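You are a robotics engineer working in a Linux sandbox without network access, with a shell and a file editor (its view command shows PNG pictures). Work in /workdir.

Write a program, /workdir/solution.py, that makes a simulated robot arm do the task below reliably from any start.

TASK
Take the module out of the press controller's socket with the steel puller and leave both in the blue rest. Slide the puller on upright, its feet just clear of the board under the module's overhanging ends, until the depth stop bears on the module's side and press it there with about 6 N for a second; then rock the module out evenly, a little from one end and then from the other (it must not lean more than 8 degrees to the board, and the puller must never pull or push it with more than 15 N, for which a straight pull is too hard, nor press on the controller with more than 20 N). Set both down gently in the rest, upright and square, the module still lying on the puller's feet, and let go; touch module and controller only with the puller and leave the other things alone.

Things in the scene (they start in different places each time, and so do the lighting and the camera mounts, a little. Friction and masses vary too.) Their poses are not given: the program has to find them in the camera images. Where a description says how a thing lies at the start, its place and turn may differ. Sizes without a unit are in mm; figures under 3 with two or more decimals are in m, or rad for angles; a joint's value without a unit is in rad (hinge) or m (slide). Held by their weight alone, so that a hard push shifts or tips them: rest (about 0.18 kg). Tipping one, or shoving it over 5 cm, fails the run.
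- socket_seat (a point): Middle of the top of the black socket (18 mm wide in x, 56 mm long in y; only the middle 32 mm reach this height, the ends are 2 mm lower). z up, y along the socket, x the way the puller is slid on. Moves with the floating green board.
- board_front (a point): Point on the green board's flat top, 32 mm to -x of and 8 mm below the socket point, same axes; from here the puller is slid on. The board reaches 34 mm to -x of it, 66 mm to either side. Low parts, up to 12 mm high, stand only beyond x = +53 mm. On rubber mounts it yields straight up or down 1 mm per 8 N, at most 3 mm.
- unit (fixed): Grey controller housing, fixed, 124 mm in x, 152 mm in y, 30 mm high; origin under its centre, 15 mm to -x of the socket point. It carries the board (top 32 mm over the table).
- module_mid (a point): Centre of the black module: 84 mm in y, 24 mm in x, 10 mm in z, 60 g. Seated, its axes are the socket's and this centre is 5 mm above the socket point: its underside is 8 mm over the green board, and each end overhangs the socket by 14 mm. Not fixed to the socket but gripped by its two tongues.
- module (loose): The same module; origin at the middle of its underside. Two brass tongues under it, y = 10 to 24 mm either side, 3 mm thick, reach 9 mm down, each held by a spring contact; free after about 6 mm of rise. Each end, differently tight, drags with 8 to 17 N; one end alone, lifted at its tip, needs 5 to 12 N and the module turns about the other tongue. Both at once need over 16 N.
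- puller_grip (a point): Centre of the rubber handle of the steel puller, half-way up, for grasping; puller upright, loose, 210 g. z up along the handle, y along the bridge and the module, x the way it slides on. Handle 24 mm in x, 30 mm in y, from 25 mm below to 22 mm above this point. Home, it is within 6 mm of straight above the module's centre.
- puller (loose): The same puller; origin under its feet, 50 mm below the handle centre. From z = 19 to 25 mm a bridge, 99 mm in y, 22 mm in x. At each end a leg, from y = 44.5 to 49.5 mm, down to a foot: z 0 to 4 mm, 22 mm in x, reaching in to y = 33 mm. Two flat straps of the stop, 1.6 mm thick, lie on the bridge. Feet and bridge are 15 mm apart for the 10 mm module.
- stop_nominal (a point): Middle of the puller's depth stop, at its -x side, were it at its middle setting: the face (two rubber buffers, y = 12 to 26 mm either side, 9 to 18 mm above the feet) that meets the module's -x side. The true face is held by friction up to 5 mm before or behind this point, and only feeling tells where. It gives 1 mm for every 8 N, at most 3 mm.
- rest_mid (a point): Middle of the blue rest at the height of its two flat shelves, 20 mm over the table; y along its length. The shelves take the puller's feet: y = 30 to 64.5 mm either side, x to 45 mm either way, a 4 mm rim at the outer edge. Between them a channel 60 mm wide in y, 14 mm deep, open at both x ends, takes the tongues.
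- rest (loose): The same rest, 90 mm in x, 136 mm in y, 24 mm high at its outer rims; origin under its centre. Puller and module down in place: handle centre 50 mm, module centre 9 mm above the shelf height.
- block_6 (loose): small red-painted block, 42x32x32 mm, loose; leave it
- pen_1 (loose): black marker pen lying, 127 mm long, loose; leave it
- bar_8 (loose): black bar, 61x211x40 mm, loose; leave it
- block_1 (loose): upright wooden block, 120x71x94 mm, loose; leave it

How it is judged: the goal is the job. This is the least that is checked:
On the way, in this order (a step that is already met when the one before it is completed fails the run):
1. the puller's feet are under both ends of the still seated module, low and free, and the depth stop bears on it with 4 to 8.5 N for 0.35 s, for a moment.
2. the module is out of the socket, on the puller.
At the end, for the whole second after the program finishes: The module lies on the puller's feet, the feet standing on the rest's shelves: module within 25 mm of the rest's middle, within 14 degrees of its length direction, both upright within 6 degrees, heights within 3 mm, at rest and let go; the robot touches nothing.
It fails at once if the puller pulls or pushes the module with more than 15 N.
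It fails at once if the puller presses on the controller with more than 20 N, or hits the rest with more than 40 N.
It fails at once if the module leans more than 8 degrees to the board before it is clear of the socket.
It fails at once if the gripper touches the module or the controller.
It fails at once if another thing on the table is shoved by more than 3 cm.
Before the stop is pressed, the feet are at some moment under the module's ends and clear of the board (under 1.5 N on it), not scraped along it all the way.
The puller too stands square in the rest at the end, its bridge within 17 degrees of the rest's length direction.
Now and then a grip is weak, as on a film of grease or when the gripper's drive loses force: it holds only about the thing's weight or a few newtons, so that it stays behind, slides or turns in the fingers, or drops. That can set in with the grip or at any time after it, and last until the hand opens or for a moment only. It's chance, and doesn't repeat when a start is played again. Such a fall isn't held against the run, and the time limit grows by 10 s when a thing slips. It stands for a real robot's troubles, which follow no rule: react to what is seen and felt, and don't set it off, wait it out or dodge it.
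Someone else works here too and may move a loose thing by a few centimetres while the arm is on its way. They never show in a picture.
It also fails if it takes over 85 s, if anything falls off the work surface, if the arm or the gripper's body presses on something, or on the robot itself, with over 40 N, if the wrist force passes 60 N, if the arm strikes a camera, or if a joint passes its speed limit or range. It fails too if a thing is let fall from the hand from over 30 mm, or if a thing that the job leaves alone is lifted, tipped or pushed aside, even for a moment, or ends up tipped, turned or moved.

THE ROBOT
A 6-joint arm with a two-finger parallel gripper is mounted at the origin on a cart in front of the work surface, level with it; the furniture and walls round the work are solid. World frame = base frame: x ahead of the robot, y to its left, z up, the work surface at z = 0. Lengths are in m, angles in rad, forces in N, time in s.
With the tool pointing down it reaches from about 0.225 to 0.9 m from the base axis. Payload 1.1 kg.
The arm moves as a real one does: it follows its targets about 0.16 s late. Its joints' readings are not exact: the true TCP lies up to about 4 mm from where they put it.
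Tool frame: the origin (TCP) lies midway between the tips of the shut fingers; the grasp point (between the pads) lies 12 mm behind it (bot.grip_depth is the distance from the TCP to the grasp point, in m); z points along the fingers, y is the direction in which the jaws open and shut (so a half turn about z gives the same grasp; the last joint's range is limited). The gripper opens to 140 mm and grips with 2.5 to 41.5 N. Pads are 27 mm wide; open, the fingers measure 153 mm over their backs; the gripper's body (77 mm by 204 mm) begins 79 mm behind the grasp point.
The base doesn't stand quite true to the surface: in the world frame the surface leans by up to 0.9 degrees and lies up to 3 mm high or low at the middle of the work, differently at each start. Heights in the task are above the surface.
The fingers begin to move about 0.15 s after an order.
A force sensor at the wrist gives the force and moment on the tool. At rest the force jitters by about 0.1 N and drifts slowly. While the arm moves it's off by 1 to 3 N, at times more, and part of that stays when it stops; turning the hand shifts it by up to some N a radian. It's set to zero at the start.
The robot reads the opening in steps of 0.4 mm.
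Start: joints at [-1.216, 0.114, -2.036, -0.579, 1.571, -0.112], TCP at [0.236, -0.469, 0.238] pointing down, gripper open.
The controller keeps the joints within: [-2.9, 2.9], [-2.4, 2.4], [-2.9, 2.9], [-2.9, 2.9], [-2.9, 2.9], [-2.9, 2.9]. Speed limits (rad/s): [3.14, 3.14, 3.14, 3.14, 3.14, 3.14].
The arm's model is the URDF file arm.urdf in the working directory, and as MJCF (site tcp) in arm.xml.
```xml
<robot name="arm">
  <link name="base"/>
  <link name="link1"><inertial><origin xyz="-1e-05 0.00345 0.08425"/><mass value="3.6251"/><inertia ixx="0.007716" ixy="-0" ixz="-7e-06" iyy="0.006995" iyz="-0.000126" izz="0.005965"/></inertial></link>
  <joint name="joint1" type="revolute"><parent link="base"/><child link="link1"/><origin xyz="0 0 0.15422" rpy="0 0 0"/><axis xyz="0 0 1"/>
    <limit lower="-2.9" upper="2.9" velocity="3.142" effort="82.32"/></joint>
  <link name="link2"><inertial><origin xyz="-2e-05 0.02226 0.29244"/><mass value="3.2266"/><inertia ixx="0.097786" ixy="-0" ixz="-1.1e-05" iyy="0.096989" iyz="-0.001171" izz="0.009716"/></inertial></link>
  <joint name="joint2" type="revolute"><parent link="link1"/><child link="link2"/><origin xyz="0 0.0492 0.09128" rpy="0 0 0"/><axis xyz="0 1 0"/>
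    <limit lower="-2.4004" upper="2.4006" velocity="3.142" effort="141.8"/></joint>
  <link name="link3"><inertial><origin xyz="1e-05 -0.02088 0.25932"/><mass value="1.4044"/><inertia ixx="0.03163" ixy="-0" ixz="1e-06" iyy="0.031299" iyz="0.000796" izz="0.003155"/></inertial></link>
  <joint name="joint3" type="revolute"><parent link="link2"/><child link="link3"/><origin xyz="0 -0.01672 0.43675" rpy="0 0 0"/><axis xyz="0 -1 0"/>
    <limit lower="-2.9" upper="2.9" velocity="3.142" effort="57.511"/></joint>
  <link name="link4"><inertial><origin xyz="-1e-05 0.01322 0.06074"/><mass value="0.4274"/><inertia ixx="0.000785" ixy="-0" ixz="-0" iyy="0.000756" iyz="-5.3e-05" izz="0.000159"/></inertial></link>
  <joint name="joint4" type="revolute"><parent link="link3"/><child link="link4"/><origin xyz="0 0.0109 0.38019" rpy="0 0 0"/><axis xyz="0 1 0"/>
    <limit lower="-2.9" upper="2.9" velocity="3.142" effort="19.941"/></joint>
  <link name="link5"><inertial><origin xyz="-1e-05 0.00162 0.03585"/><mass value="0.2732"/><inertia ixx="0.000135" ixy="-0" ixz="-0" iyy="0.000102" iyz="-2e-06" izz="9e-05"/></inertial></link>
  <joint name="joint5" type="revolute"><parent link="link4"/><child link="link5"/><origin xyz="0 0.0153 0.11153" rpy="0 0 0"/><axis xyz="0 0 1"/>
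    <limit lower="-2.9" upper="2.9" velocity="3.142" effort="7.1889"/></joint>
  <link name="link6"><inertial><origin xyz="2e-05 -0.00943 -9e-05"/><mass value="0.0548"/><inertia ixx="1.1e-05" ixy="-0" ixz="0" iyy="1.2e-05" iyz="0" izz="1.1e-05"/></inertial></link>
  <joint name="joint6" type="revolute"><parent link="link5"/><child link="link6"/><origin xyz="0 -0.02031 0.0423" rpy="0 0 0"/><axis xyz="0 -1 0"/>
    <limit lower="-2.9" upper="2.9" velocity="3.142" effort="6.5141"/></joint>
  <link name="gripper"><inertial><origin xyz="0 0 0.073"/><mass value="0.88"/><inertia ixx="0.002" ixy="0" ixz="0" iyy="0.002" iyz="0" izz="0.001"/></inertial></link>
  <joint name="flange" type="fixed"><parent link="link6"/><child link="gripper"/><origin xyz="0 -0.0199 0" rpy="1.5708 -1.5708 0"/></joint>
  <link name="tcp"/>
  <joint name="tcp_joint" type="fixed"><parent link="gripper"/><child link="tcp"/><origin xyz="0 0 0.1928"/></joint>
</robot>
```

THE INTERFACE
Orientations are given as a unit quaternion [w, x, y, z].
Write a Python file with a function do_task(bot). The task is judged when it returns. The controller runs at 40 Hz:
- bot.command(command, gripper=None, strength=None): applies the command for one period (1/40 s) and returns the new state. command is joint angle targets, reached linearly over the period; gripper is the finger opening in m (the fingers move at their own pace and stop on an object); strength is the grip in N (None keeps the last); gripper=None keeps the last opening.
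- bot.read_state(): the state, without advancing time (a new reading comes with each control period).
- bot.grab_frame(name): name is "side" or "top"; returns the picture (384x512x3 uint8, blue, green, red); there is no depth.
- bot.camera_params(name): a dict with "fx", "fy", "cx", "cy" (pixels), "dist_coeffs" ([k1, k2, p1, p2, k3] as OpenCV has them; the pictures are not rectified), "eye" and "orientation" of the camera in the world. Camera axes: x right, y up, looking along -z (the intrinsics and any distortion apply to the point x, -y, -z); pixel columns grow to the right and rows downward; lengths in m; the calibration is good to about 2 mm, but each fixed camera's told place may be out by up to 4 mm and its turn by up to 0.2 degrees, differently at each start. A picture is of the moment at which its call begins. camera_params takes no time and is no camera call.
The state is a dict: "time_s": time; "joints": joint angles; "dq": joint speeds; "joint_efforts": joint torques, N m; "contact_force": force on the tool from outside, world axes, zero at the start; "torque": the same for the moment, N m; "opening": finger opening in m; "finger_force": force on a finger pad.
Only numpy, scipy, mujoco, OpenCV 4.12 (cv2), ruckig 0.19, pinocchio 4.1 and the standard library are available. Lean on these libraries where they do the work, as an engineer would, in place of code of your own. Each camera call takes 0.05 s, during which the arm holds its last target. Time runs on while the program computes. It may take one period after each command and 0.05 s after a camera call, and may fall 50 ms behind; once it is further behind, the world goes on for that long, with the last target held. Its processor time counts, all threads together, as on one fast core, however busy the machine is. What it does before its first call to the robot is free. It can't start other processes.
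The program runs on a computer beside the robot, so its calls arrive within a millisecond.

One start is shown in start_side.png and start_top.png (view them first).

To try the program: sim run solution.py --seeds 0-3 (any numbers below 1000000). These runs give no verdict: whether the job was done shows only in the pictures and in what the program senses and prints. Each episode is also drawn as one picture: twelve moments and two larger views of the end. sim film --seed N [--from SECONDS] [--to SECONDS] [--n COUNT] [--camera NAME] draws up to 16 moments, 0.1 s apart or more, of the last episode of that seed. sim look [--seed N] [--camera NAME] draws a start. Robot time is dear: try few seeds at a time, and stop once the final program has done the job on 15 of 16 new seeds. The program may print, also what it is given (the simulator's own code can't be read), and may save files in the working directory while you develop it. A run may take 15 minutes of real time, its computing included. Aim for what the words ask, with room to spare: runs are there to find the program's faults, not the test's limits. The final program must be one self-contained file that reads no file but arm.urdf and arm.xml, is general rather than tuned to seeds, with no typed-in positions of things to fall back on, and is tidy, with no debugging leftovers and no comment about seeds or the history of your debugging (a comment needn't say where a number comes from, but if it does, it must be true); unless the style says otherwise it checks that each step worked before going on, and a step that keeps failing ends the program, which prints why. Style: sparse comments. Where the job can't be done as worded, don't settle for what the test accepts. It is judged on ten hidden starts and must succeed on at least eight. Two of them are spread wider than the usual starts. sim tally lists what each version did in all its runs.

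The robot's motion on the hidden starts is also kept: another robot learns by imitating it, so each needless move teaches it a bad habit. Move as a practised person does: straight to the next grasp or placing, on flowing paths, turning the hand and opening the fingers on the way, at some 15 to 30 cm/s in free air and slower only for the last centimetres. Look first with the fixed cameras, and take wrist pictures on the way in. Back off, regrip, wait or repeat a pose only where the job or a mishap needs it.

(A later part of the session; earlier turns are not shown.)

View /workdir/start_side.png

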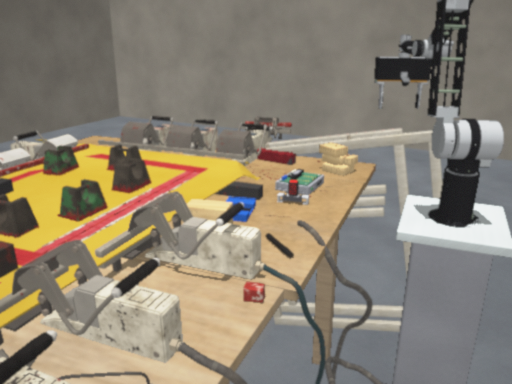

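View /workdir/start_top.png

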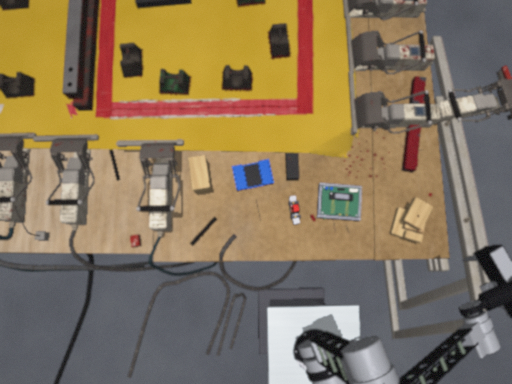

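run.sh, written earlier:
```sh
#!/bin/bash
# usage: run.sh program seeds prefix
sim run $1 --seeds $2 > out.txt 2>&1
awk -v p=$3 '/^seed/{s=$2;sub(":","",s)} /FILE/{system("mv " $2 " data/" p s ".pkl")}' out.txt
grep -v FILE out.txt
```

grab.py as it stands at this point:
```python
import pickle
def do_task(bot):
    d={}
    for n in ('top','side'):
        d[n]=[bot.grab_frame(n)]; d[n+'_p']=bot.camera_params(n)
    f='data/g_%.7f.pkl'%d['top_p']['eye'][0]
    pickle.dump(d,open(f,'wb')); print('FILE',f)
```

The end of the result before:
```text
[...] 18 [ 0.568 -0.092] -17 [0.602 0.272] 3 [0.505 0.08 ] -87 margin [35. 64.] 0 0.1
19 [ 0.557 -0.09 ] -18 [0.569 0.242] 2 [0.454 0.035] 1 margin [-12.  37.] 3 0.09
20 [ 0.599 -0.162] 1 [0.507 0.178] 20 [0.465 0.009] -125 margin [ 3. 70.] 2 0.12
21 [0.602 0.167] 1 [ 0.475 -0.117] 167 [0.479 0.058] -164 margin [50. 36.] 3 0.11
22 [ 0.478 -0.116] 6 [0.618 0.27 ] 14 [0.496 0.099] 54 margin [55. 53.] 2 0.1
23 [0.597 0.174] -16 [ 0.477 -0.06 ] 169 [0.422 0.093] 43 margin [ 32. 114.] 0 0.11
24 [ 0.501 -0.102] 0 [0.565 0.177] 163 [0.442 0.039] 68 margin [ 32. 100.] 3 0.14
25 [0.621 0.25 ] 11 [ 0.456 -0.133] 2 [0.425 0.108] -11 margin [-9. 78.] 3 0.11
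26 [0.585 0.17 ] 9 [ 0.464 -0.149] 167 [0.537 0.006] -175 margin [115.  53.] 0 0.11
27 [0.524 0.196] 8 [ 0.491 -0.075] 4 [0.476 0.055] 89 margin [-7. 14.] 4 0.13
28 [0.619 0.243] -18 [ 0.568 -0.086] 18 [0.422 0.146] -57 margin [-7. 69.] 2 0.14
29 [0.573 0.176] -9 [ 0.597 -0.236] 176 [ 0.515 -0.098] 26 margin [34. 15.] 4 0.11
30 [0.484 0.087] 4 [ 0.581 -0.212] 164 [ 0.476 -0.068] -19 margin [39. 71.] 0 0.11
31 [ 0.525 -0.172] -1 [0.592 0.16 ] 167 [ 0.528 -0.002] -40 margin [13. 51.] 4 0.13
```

```bash
cd /workdir; cat > exp1.py <<'E'
import pickle
def creep(a,d,v,dist,F):
    d=np.array(d,float)
    for _ in range(int(dist/v/DT)):
        a.step(a.target.shifted(*(d*v*DT)))
        if -a.felt(1)[0]@d>F: return a.pose
def do_task(bot):
    a=Arm(bot);pics={}
    def snap(k):
        for n in('top','side'):pics[k,n]=(bot.grab_frame(n),bot.camera_params(n),a.pose.p,a.pose.R)
    try:
        snap('start');top,side=View(*pics['start','top'][:2]),View(*pics['start','side'][:2])
        u=find_controller(top);p,sh=find_puller(top,side)
        a.opening=.065;a.strength=41;a.tag='go'
        a.move(p.shifted(z=.05),via=[p.p+.16*UP],turn=p.yaw-a.target.yaw,turning=(0,.8));a.hold(.3);snap('pre')
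        a.move(p,speed=.1);a.hold(.3);snap('at');a.tag='close';a.opening=0;a.hold(1.2);snap('closed')
        f=u.shifted(-.036,0,.042);a.tag='carry'
        a.move(f,via=[p.p+.075*UP,f.p+.035*UP],turn=u.yaw-p.yaw,turning=(.25,.8));a.hold(.5);snap('hover');a.tare()
        a.tag='down';c=creep(a,(0,0,-1),.006,.02,1.5);a.hold(.5);print('touch',c.p,a.felt(4))
        a.move(Pose([*a.target.p[:2],c.p[2]+.0022],a.target.R));a.hold(.5);snap('low');a.tare()
        a.tag='slide'
        for k in range(4):
            c=creep(a,(1,0,0),.008,.05,1.2);a.hold(.3);x=(u.inv()*c).p;w=a.felt(4);print('hit',x,w)
            if x[0]>-.014:break
            a.move(a.target.shifted(-.004));a.move(a.target.shifted(y=np.sign(w[1,2])*.0035));a.hold(.3)
        a.hold(.5);a.move(a.target.shifted(-.003));a.hold(.4);a.tare();a.tag='sides'
        ys=[]
        for s in(1,-1):
            c=creep(a,(0,s,0),.003,.012,1.);ys.append((u.inv()*c).p[1]);print(a.felt(1))
        print('sides',ys);pics['truth']=np.mean(ys)
        a.move(a.target.shifted(y=np.mean(ys)-(u.inv()*a.target).p[1]));a.hold(.4);snap('on');a.tare()
        a.tag='up';creep(a,(0,0,1),.002,.005,2.)
        a.tag='rock';th=0;s=1
        for k in range(40*16):
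            F=a.felt()[0];pull=-F[2];d=s*5*DEG*DT;th+=d
            dz=min(abs(d)*.016,(11-pull)*.0004*DT)
            t=a.target*Pose([0,0,.004])*Pose([0,0,0],rot('x',d))*Pose([0,np.sign(F[1])*max(abs(F[1])-1,0)*.0002*DT,dz-.004]);a.step(t)
            if s*th>3.5*DEG:s=-s
        snap('end')
    finally:
        pics['log']=a.log;f='data/g_%.7f.pkl'%bot.camera_params('top')['eye'][0];pickle.dump(pics,open(f,'wb'));print('FILE',f)
E
cat vision.py <(tail -n +2 motion.py) exp1.py > e.py; ./run.sh e.py 3-4 e
cat > plot.py <<'E'
import pickle,sys,numpy as np,cv2
from scipy.spatial.transform import Rotation as Rot
L=pickle.load(open(f'data/{sys.argv[1]}.pkl','rb'))['log']
t0,t1=(float(sys.argv[2]),float(sys.argv[3])) if len(sys.argv)>2 else(0,999)
L=[l for l in L if t0<=l['time_s']<=t1];g=lambda k:np.array([l[k] for l in L]);t=g('time_s')
R=g('tR');Rm=R[len(R)//2];y=np.arctan2(-Rm[0,1],Rm[1,1]);R0=Rot.from_euler('z',y).as_matrix()
F=np.einsum('ni,nij->nj',g('contact_force')-g('zero')[:,:3],R);M=np.einsum('ni,nij->nj',g('torque')-g('zero')[:,3:],R)
p0=g('tp')[len(R)//2]
P=[('F',F),('M',M),('pos mm',np.c_[(g('p')-p0)@R0,(g('tp')-p0)@R0]*1e3),('rot',np.degrees(np.c_[Rot.from_matrix(R0.T@g('R')).as_euler('xyz')[:,:2]])),('open/ff',np.c_[np.minimum(g('opening')*1e3,50),g('finger_force')])]
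W,H=1600,260;im=np.full((H*len(P),W,3),255,np.uint8);X=50+(t-t[0])/(t[-1]-t[0])*(W-60)
C=[(0,0,220),(0,150,0),(220,0,0),(170,170,255),(150,220,150),(255,180,180)]
for k,(n,v) in enumerate(P):
    lo,hi=v.min(),v.max()+1e-6;Y=lambda a:k*H+H-12-(a-lo)/(hi-lo)*(H-24)
    st=10**np.floor(np.log10((hi-lo)/4));st*=[m for m in(1,2,5,10) if (hi-lo)/st/m<=11][0]
    for a in np.arange(np.ceil(lo/st)*st,hi,st):cv2.line(im,(50,int(Y(a))),(W,int(Y(a))),(225,)*3);cv2.putText(im,'%g'%round(a,4),(2,int(Y(a))+4),0,.4,0)
    for a in range(int(t[0])+1,int(t[-1])+1):x=int(np.interp(a,t,X));cv2.line(im,(x,k*H),(x,k*H+H),(225,)*3);cv2.putText(im,str(a),(x,k*H+H-2),0,.35,0)
    for j in range(v.shape[1]-1,-1,-1):cv2.polylines(im,[np.int32(np.c_[X,Y(v[:,j])])],False,C[j],1,cv2.LINE_AA)
    cv2.putText(im,n,(55,k*H+25),0,.5,0)
for i in range(1,len(L)):
    if L[i]['tag']!=L[i-1]['tag']:cv2.putText(im,'|'+L[i]['tag'],(int(X[i]),10),0,.4,0)
cv2.imwrite('pics/plot.png',im)
E
python3 plot.py e3
```

View /workdir/pics/plot.png

```text
seed 3: stopped at 3.81 s: the force at the wrist passed 60 N (3.81 s, 0.12 s of it while the program computed)
  peaks (forces smoothed over 0.04 s; joint_speed as a share of its limit): {'wrist_N': 62.1, 'joint_speed': 0.33}; upsets: ['puller was moved 25 mm at 1.6 s']
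seed 4: stopped at 12.58 s: the program stopped with an error, or used up its computing time (12.58 s, 0.11 s of it while the program computed)
  peaks (forces smoothed over 0.04 s; joint_speed as a share of its limit): {'wrist_N': 4.01, 'joint_speed': 0.65}
  printed:
    Traceback (most recent call last):
      File "/workdir/e.py", line 418, in do_task
        a.tag='down';c=creep(a,(0,0,-1),.006,.02,1.5);a.hold(.5);print('touch',c.p,a.felt(4))
                                                                               ^^^
    AttributeError: 'NoneType' object has no attribute 'p'
seed 3 drawn, picture: /workdir/pics/film_34_3.png
seed 4 drawn, picture: /workdir/pics/film_34_4.png
2 run
Traceback (most recent call last):
  File "/workdir/plot.py", line 3, in <module>
    L=pickle.load(open(f'data/{sys.argv[1]}.pkl','rb'))['log']
                  ~~~~^^^^^^^^^^^^^^^^^^^^^^^^^^^^^^^^
FileNotFoundError: [Errno 2] No such file or directory: 'data/e3.pkl'
```

```text
The path /workdir/pics/plot.png does not exist. Please provide a valid path.
```

```bash
cd /workdir; ls data | grep -v '^s'; python3 plot.py e4
```

View /workdir/pics/film_34_4.png

View /workdir/pics/plot.png

```text
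e4.pkl
```

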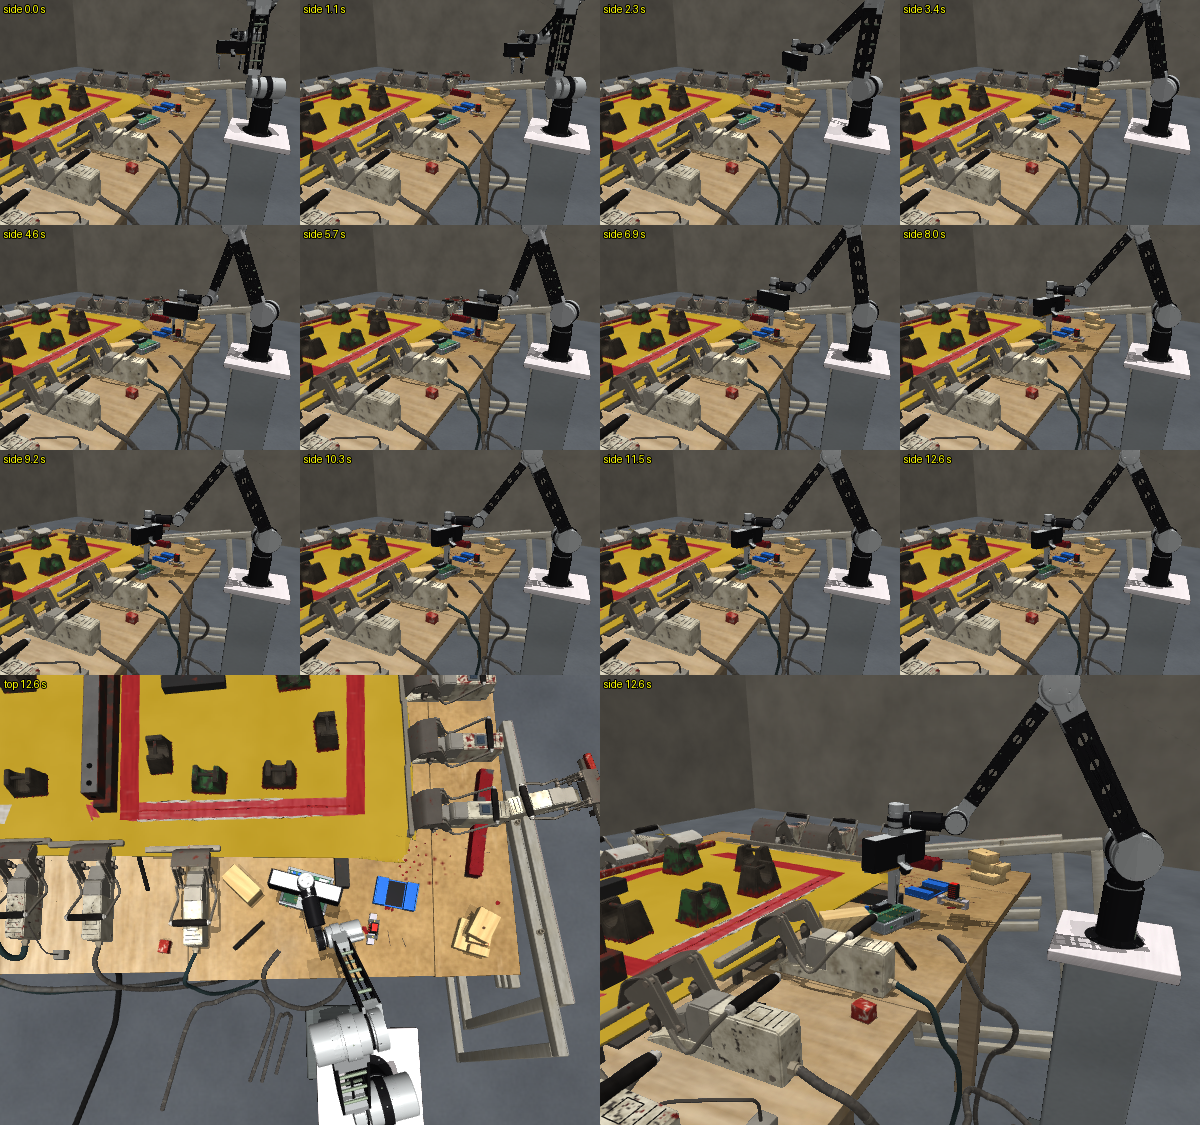

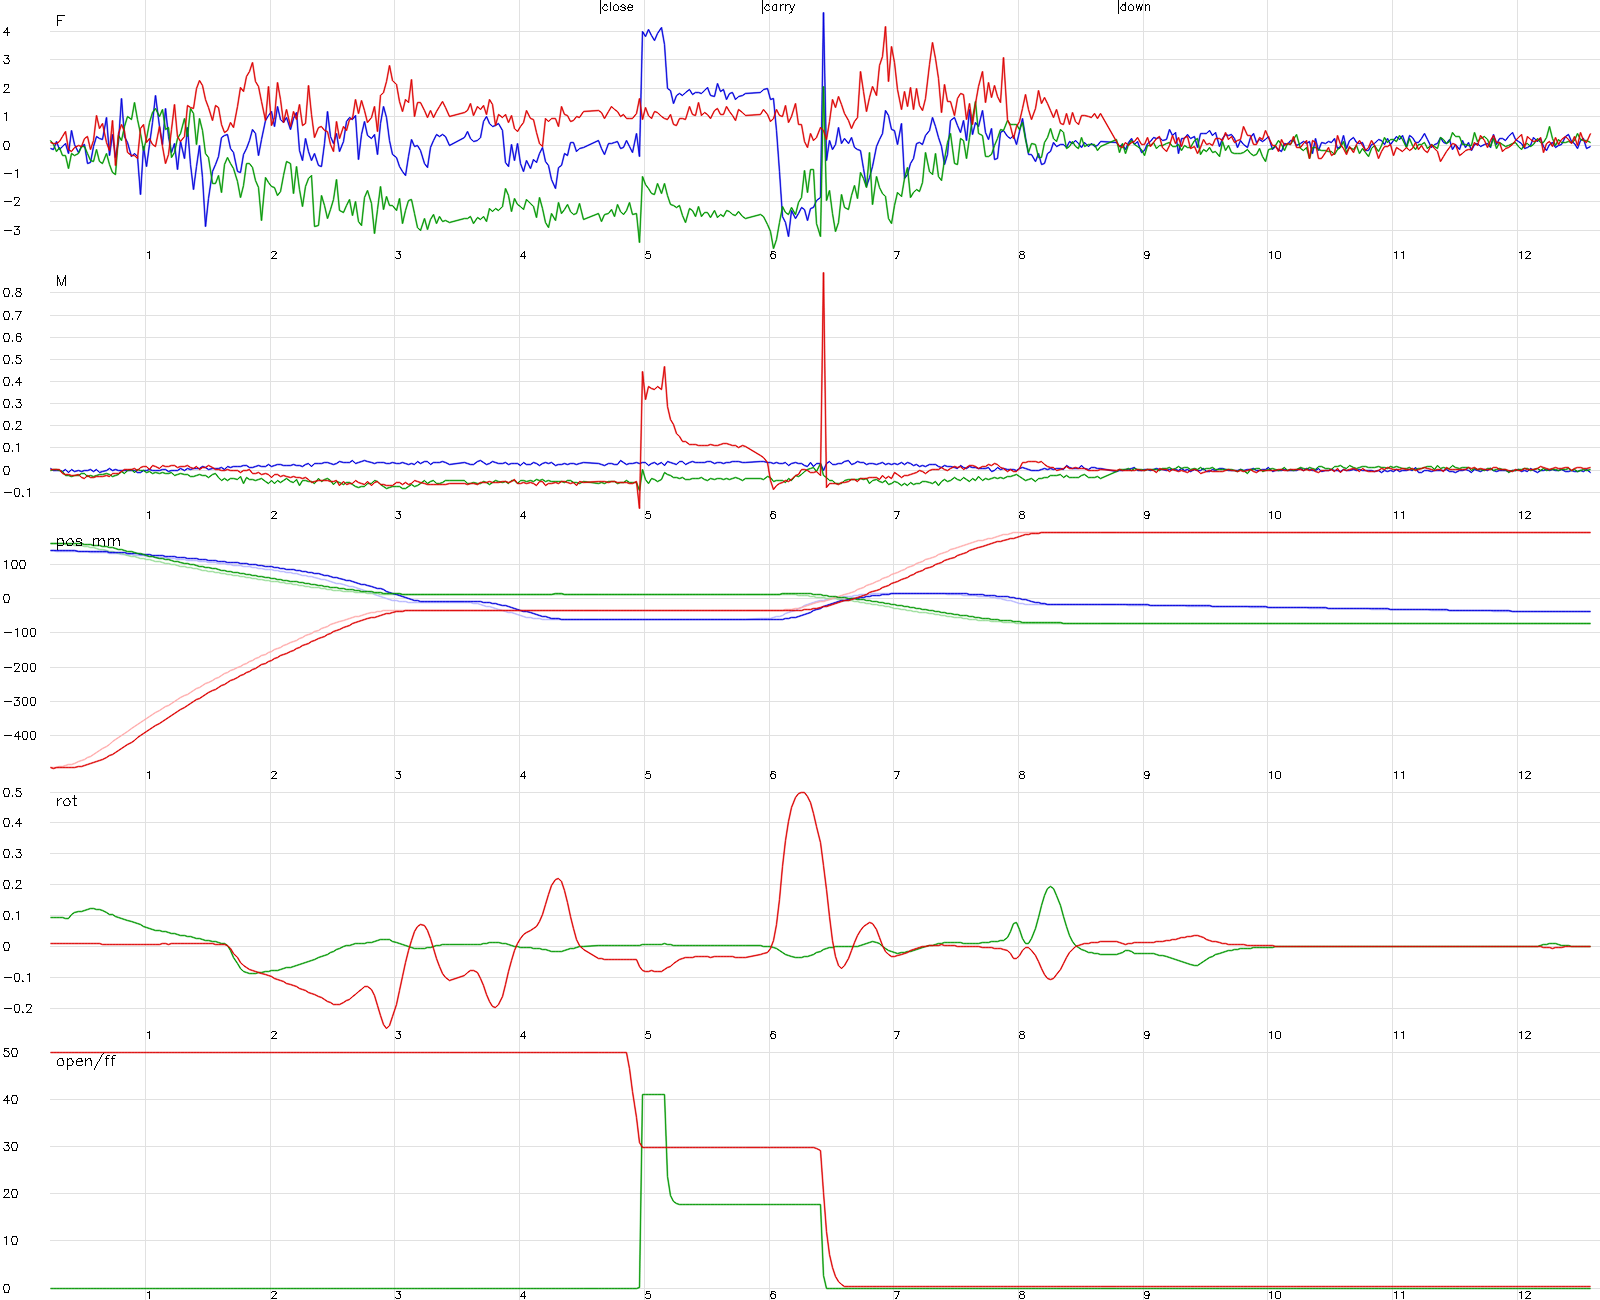

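```bash
cd /workdir; ./run.sh e.py 4-7 e; python3 plot.py e5 8 60
```

View /workdir/pics/plot.png

```text
seed 4: ran (39.87 s, 0.17 s of it while the program computed)
  peaks (forces smoothed over 0.04 s; joint_speed as a share of its limit): {'wrist_N': 9.59, 'joint_speed': 0.64}
  printed:
    touch [0.56345744 0.18218394 0.03112271] [[-0.80456562 -0.15486925  5.14323863]
     [-0.27211557  0.21425445 -0.03529649]]
    hit [ 1.36507738e-03 -3.16845876e-05  3.32164006e-02] [[-4.28961915 -0.97799298  1.78183983]
     [-0.18635427  0.97111801 -0.04262056]]
    [[ 0.07945884 -1.15076042 -0.12118744]
     [-0.24097466  0.01590367  0.00444104]]
    [[-0.06386898  1.25338632  0.17720412]
     [ 0.21854672  0.01163975  0.00926684]]
    sides [np.float64(0.0013652315820434913), np.float64(-0.0035321773266956957)]
seed 5: ran (38.53 s, 0.16 s of it while the program computed)
  peaks (forces smoothed over 0.04 s; joint_speed as a share of its limit): {'wrist_N': 9.18, 'joint_speed': 0.65}
  printed:
    touch [ 0.51913622 -0.19889249  0.030813  ] [[-0.37277872 -0.0985201   4.98953279]
     [ 0.19259586  0.09585693  0.01787052]]
    hit [-3.34553106e-03  1.70771593e-05  3.29335436e-02] [[-3.33277541 -0.26660613  1.10123954]
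     [-0.0084104   0.79267816  0.06977746]]
    [[-0.16062514 -1.14586932 -0.1219757 ]
     [-0.29042852  0.0158333  -0.00224449]]
    [[ 0.43899771  1.35226512  1.16965598]
     [ 0.24833784  0.02458017 -0.02246666]]
    sides [np.float64(0.0009637368620485087), np.float64(-0.003933691377387652)]
seed 6: stopped at 23.84 s: the program stopped with an error, or used up its computing time (23.84 s, 0.12 s of it while the program computed)
  peaks (forces smoothed over 0.04 s; joint_speed as a share of its limit): {'wrist_N': 5.54, 'joint_speed': 0.61}
  printed:
    Traceback (most recent call last):
      File "/workdir/e.py", line 428, in do_task
        c=creep(a,(0,s,0),.003,.012,1.);ys.append((u.inv()*c).p[1]);print(a.felt(1))
                                                   ~~~~~~~^~
      File "/workdir/e.py", line 36, in __mul__
        return Pose(self.p + self.R @ other.p, self.R @ other.R)
                                      ^^^^^^^
    AttributeError: 'NoneType' object has no attribute 'p'
    touch [ 0.57412593 -0.24169774  0.03155134] [[-0.68391028  0.37702514  5.54889004]
     [ 0.37317459  0.18896066  0.02800945]]
    hit [-2.13401378e-02  9.07918076e-05  3.35389176e-02] [[-4.13188957  0.11602112  0.90509778]
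     [ 0.11502205  1.01568589  0.19212757]]
    hit [-0.02243022  0.00356417  0.03419683] [[ 0.17896314 -0.13465391 -0.98315303]
     [ 0.03270146  0.04109312 -0.00352596]]
    hit [-0.02133192 -0.00029245  0.0335035 ] [[-4.77504136 -0.39123295  0.87142887]
     [ 0.00709101  1.20837944  0.23059083]]
    hit [-0.02235368  0.00363966  0.03409123] [[-0.2221609   0.01951488 -1.31975312]
     [ 0.05815272  0.04250471 -0.01201257]]
seed 7: ran (40.27 s, 0.14 s of it while the program computed)
  peaks (forces smoothed over 0.04 s; joint_speed as a share of its limit): {'wrist_N': 10.13, 'joint_speed': 0.71}
  printed:
    touch [ 0.43317922 -0.10425903  0.03078887] [[-4.29788491e-01 -2.97668590e-01  3.92354866e+00]
     [-3.81891809e-03  3.72645229e-02  1.23707658e-02]]
    hit [-6.72245033e-03  5.47620128e-06  3.29425915e-02] [[-9.85988750e-01  3.36759213e-03  2.84750314e-01]
     [ 3.64876155e-04  1.42352881e-01  1.99331495e-02]]
    [[-0.08024423 -1.09276251 -0.48835762]
     [-0.25913028  0.00941127 -0.00253652]]
    [[-0.31709924  1.4277121  -0.39254816]
     [ 0.20627581 -0.00845377  0.00763261]]
    sides [np.float64(0.001199181975672911), np.float64(-0.0037761304999522835)]
seed 4 drawn, picture: /workdir/pics/film_38_4.png
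seed 5 drawn, picture: /workdir/pics/film_38_5.png
seed 6 drawn, picture: /workdir/pics/film_38_6.png
seed 7 drawn, picture: /workdir/pics/film_38_7.png
4 run
```

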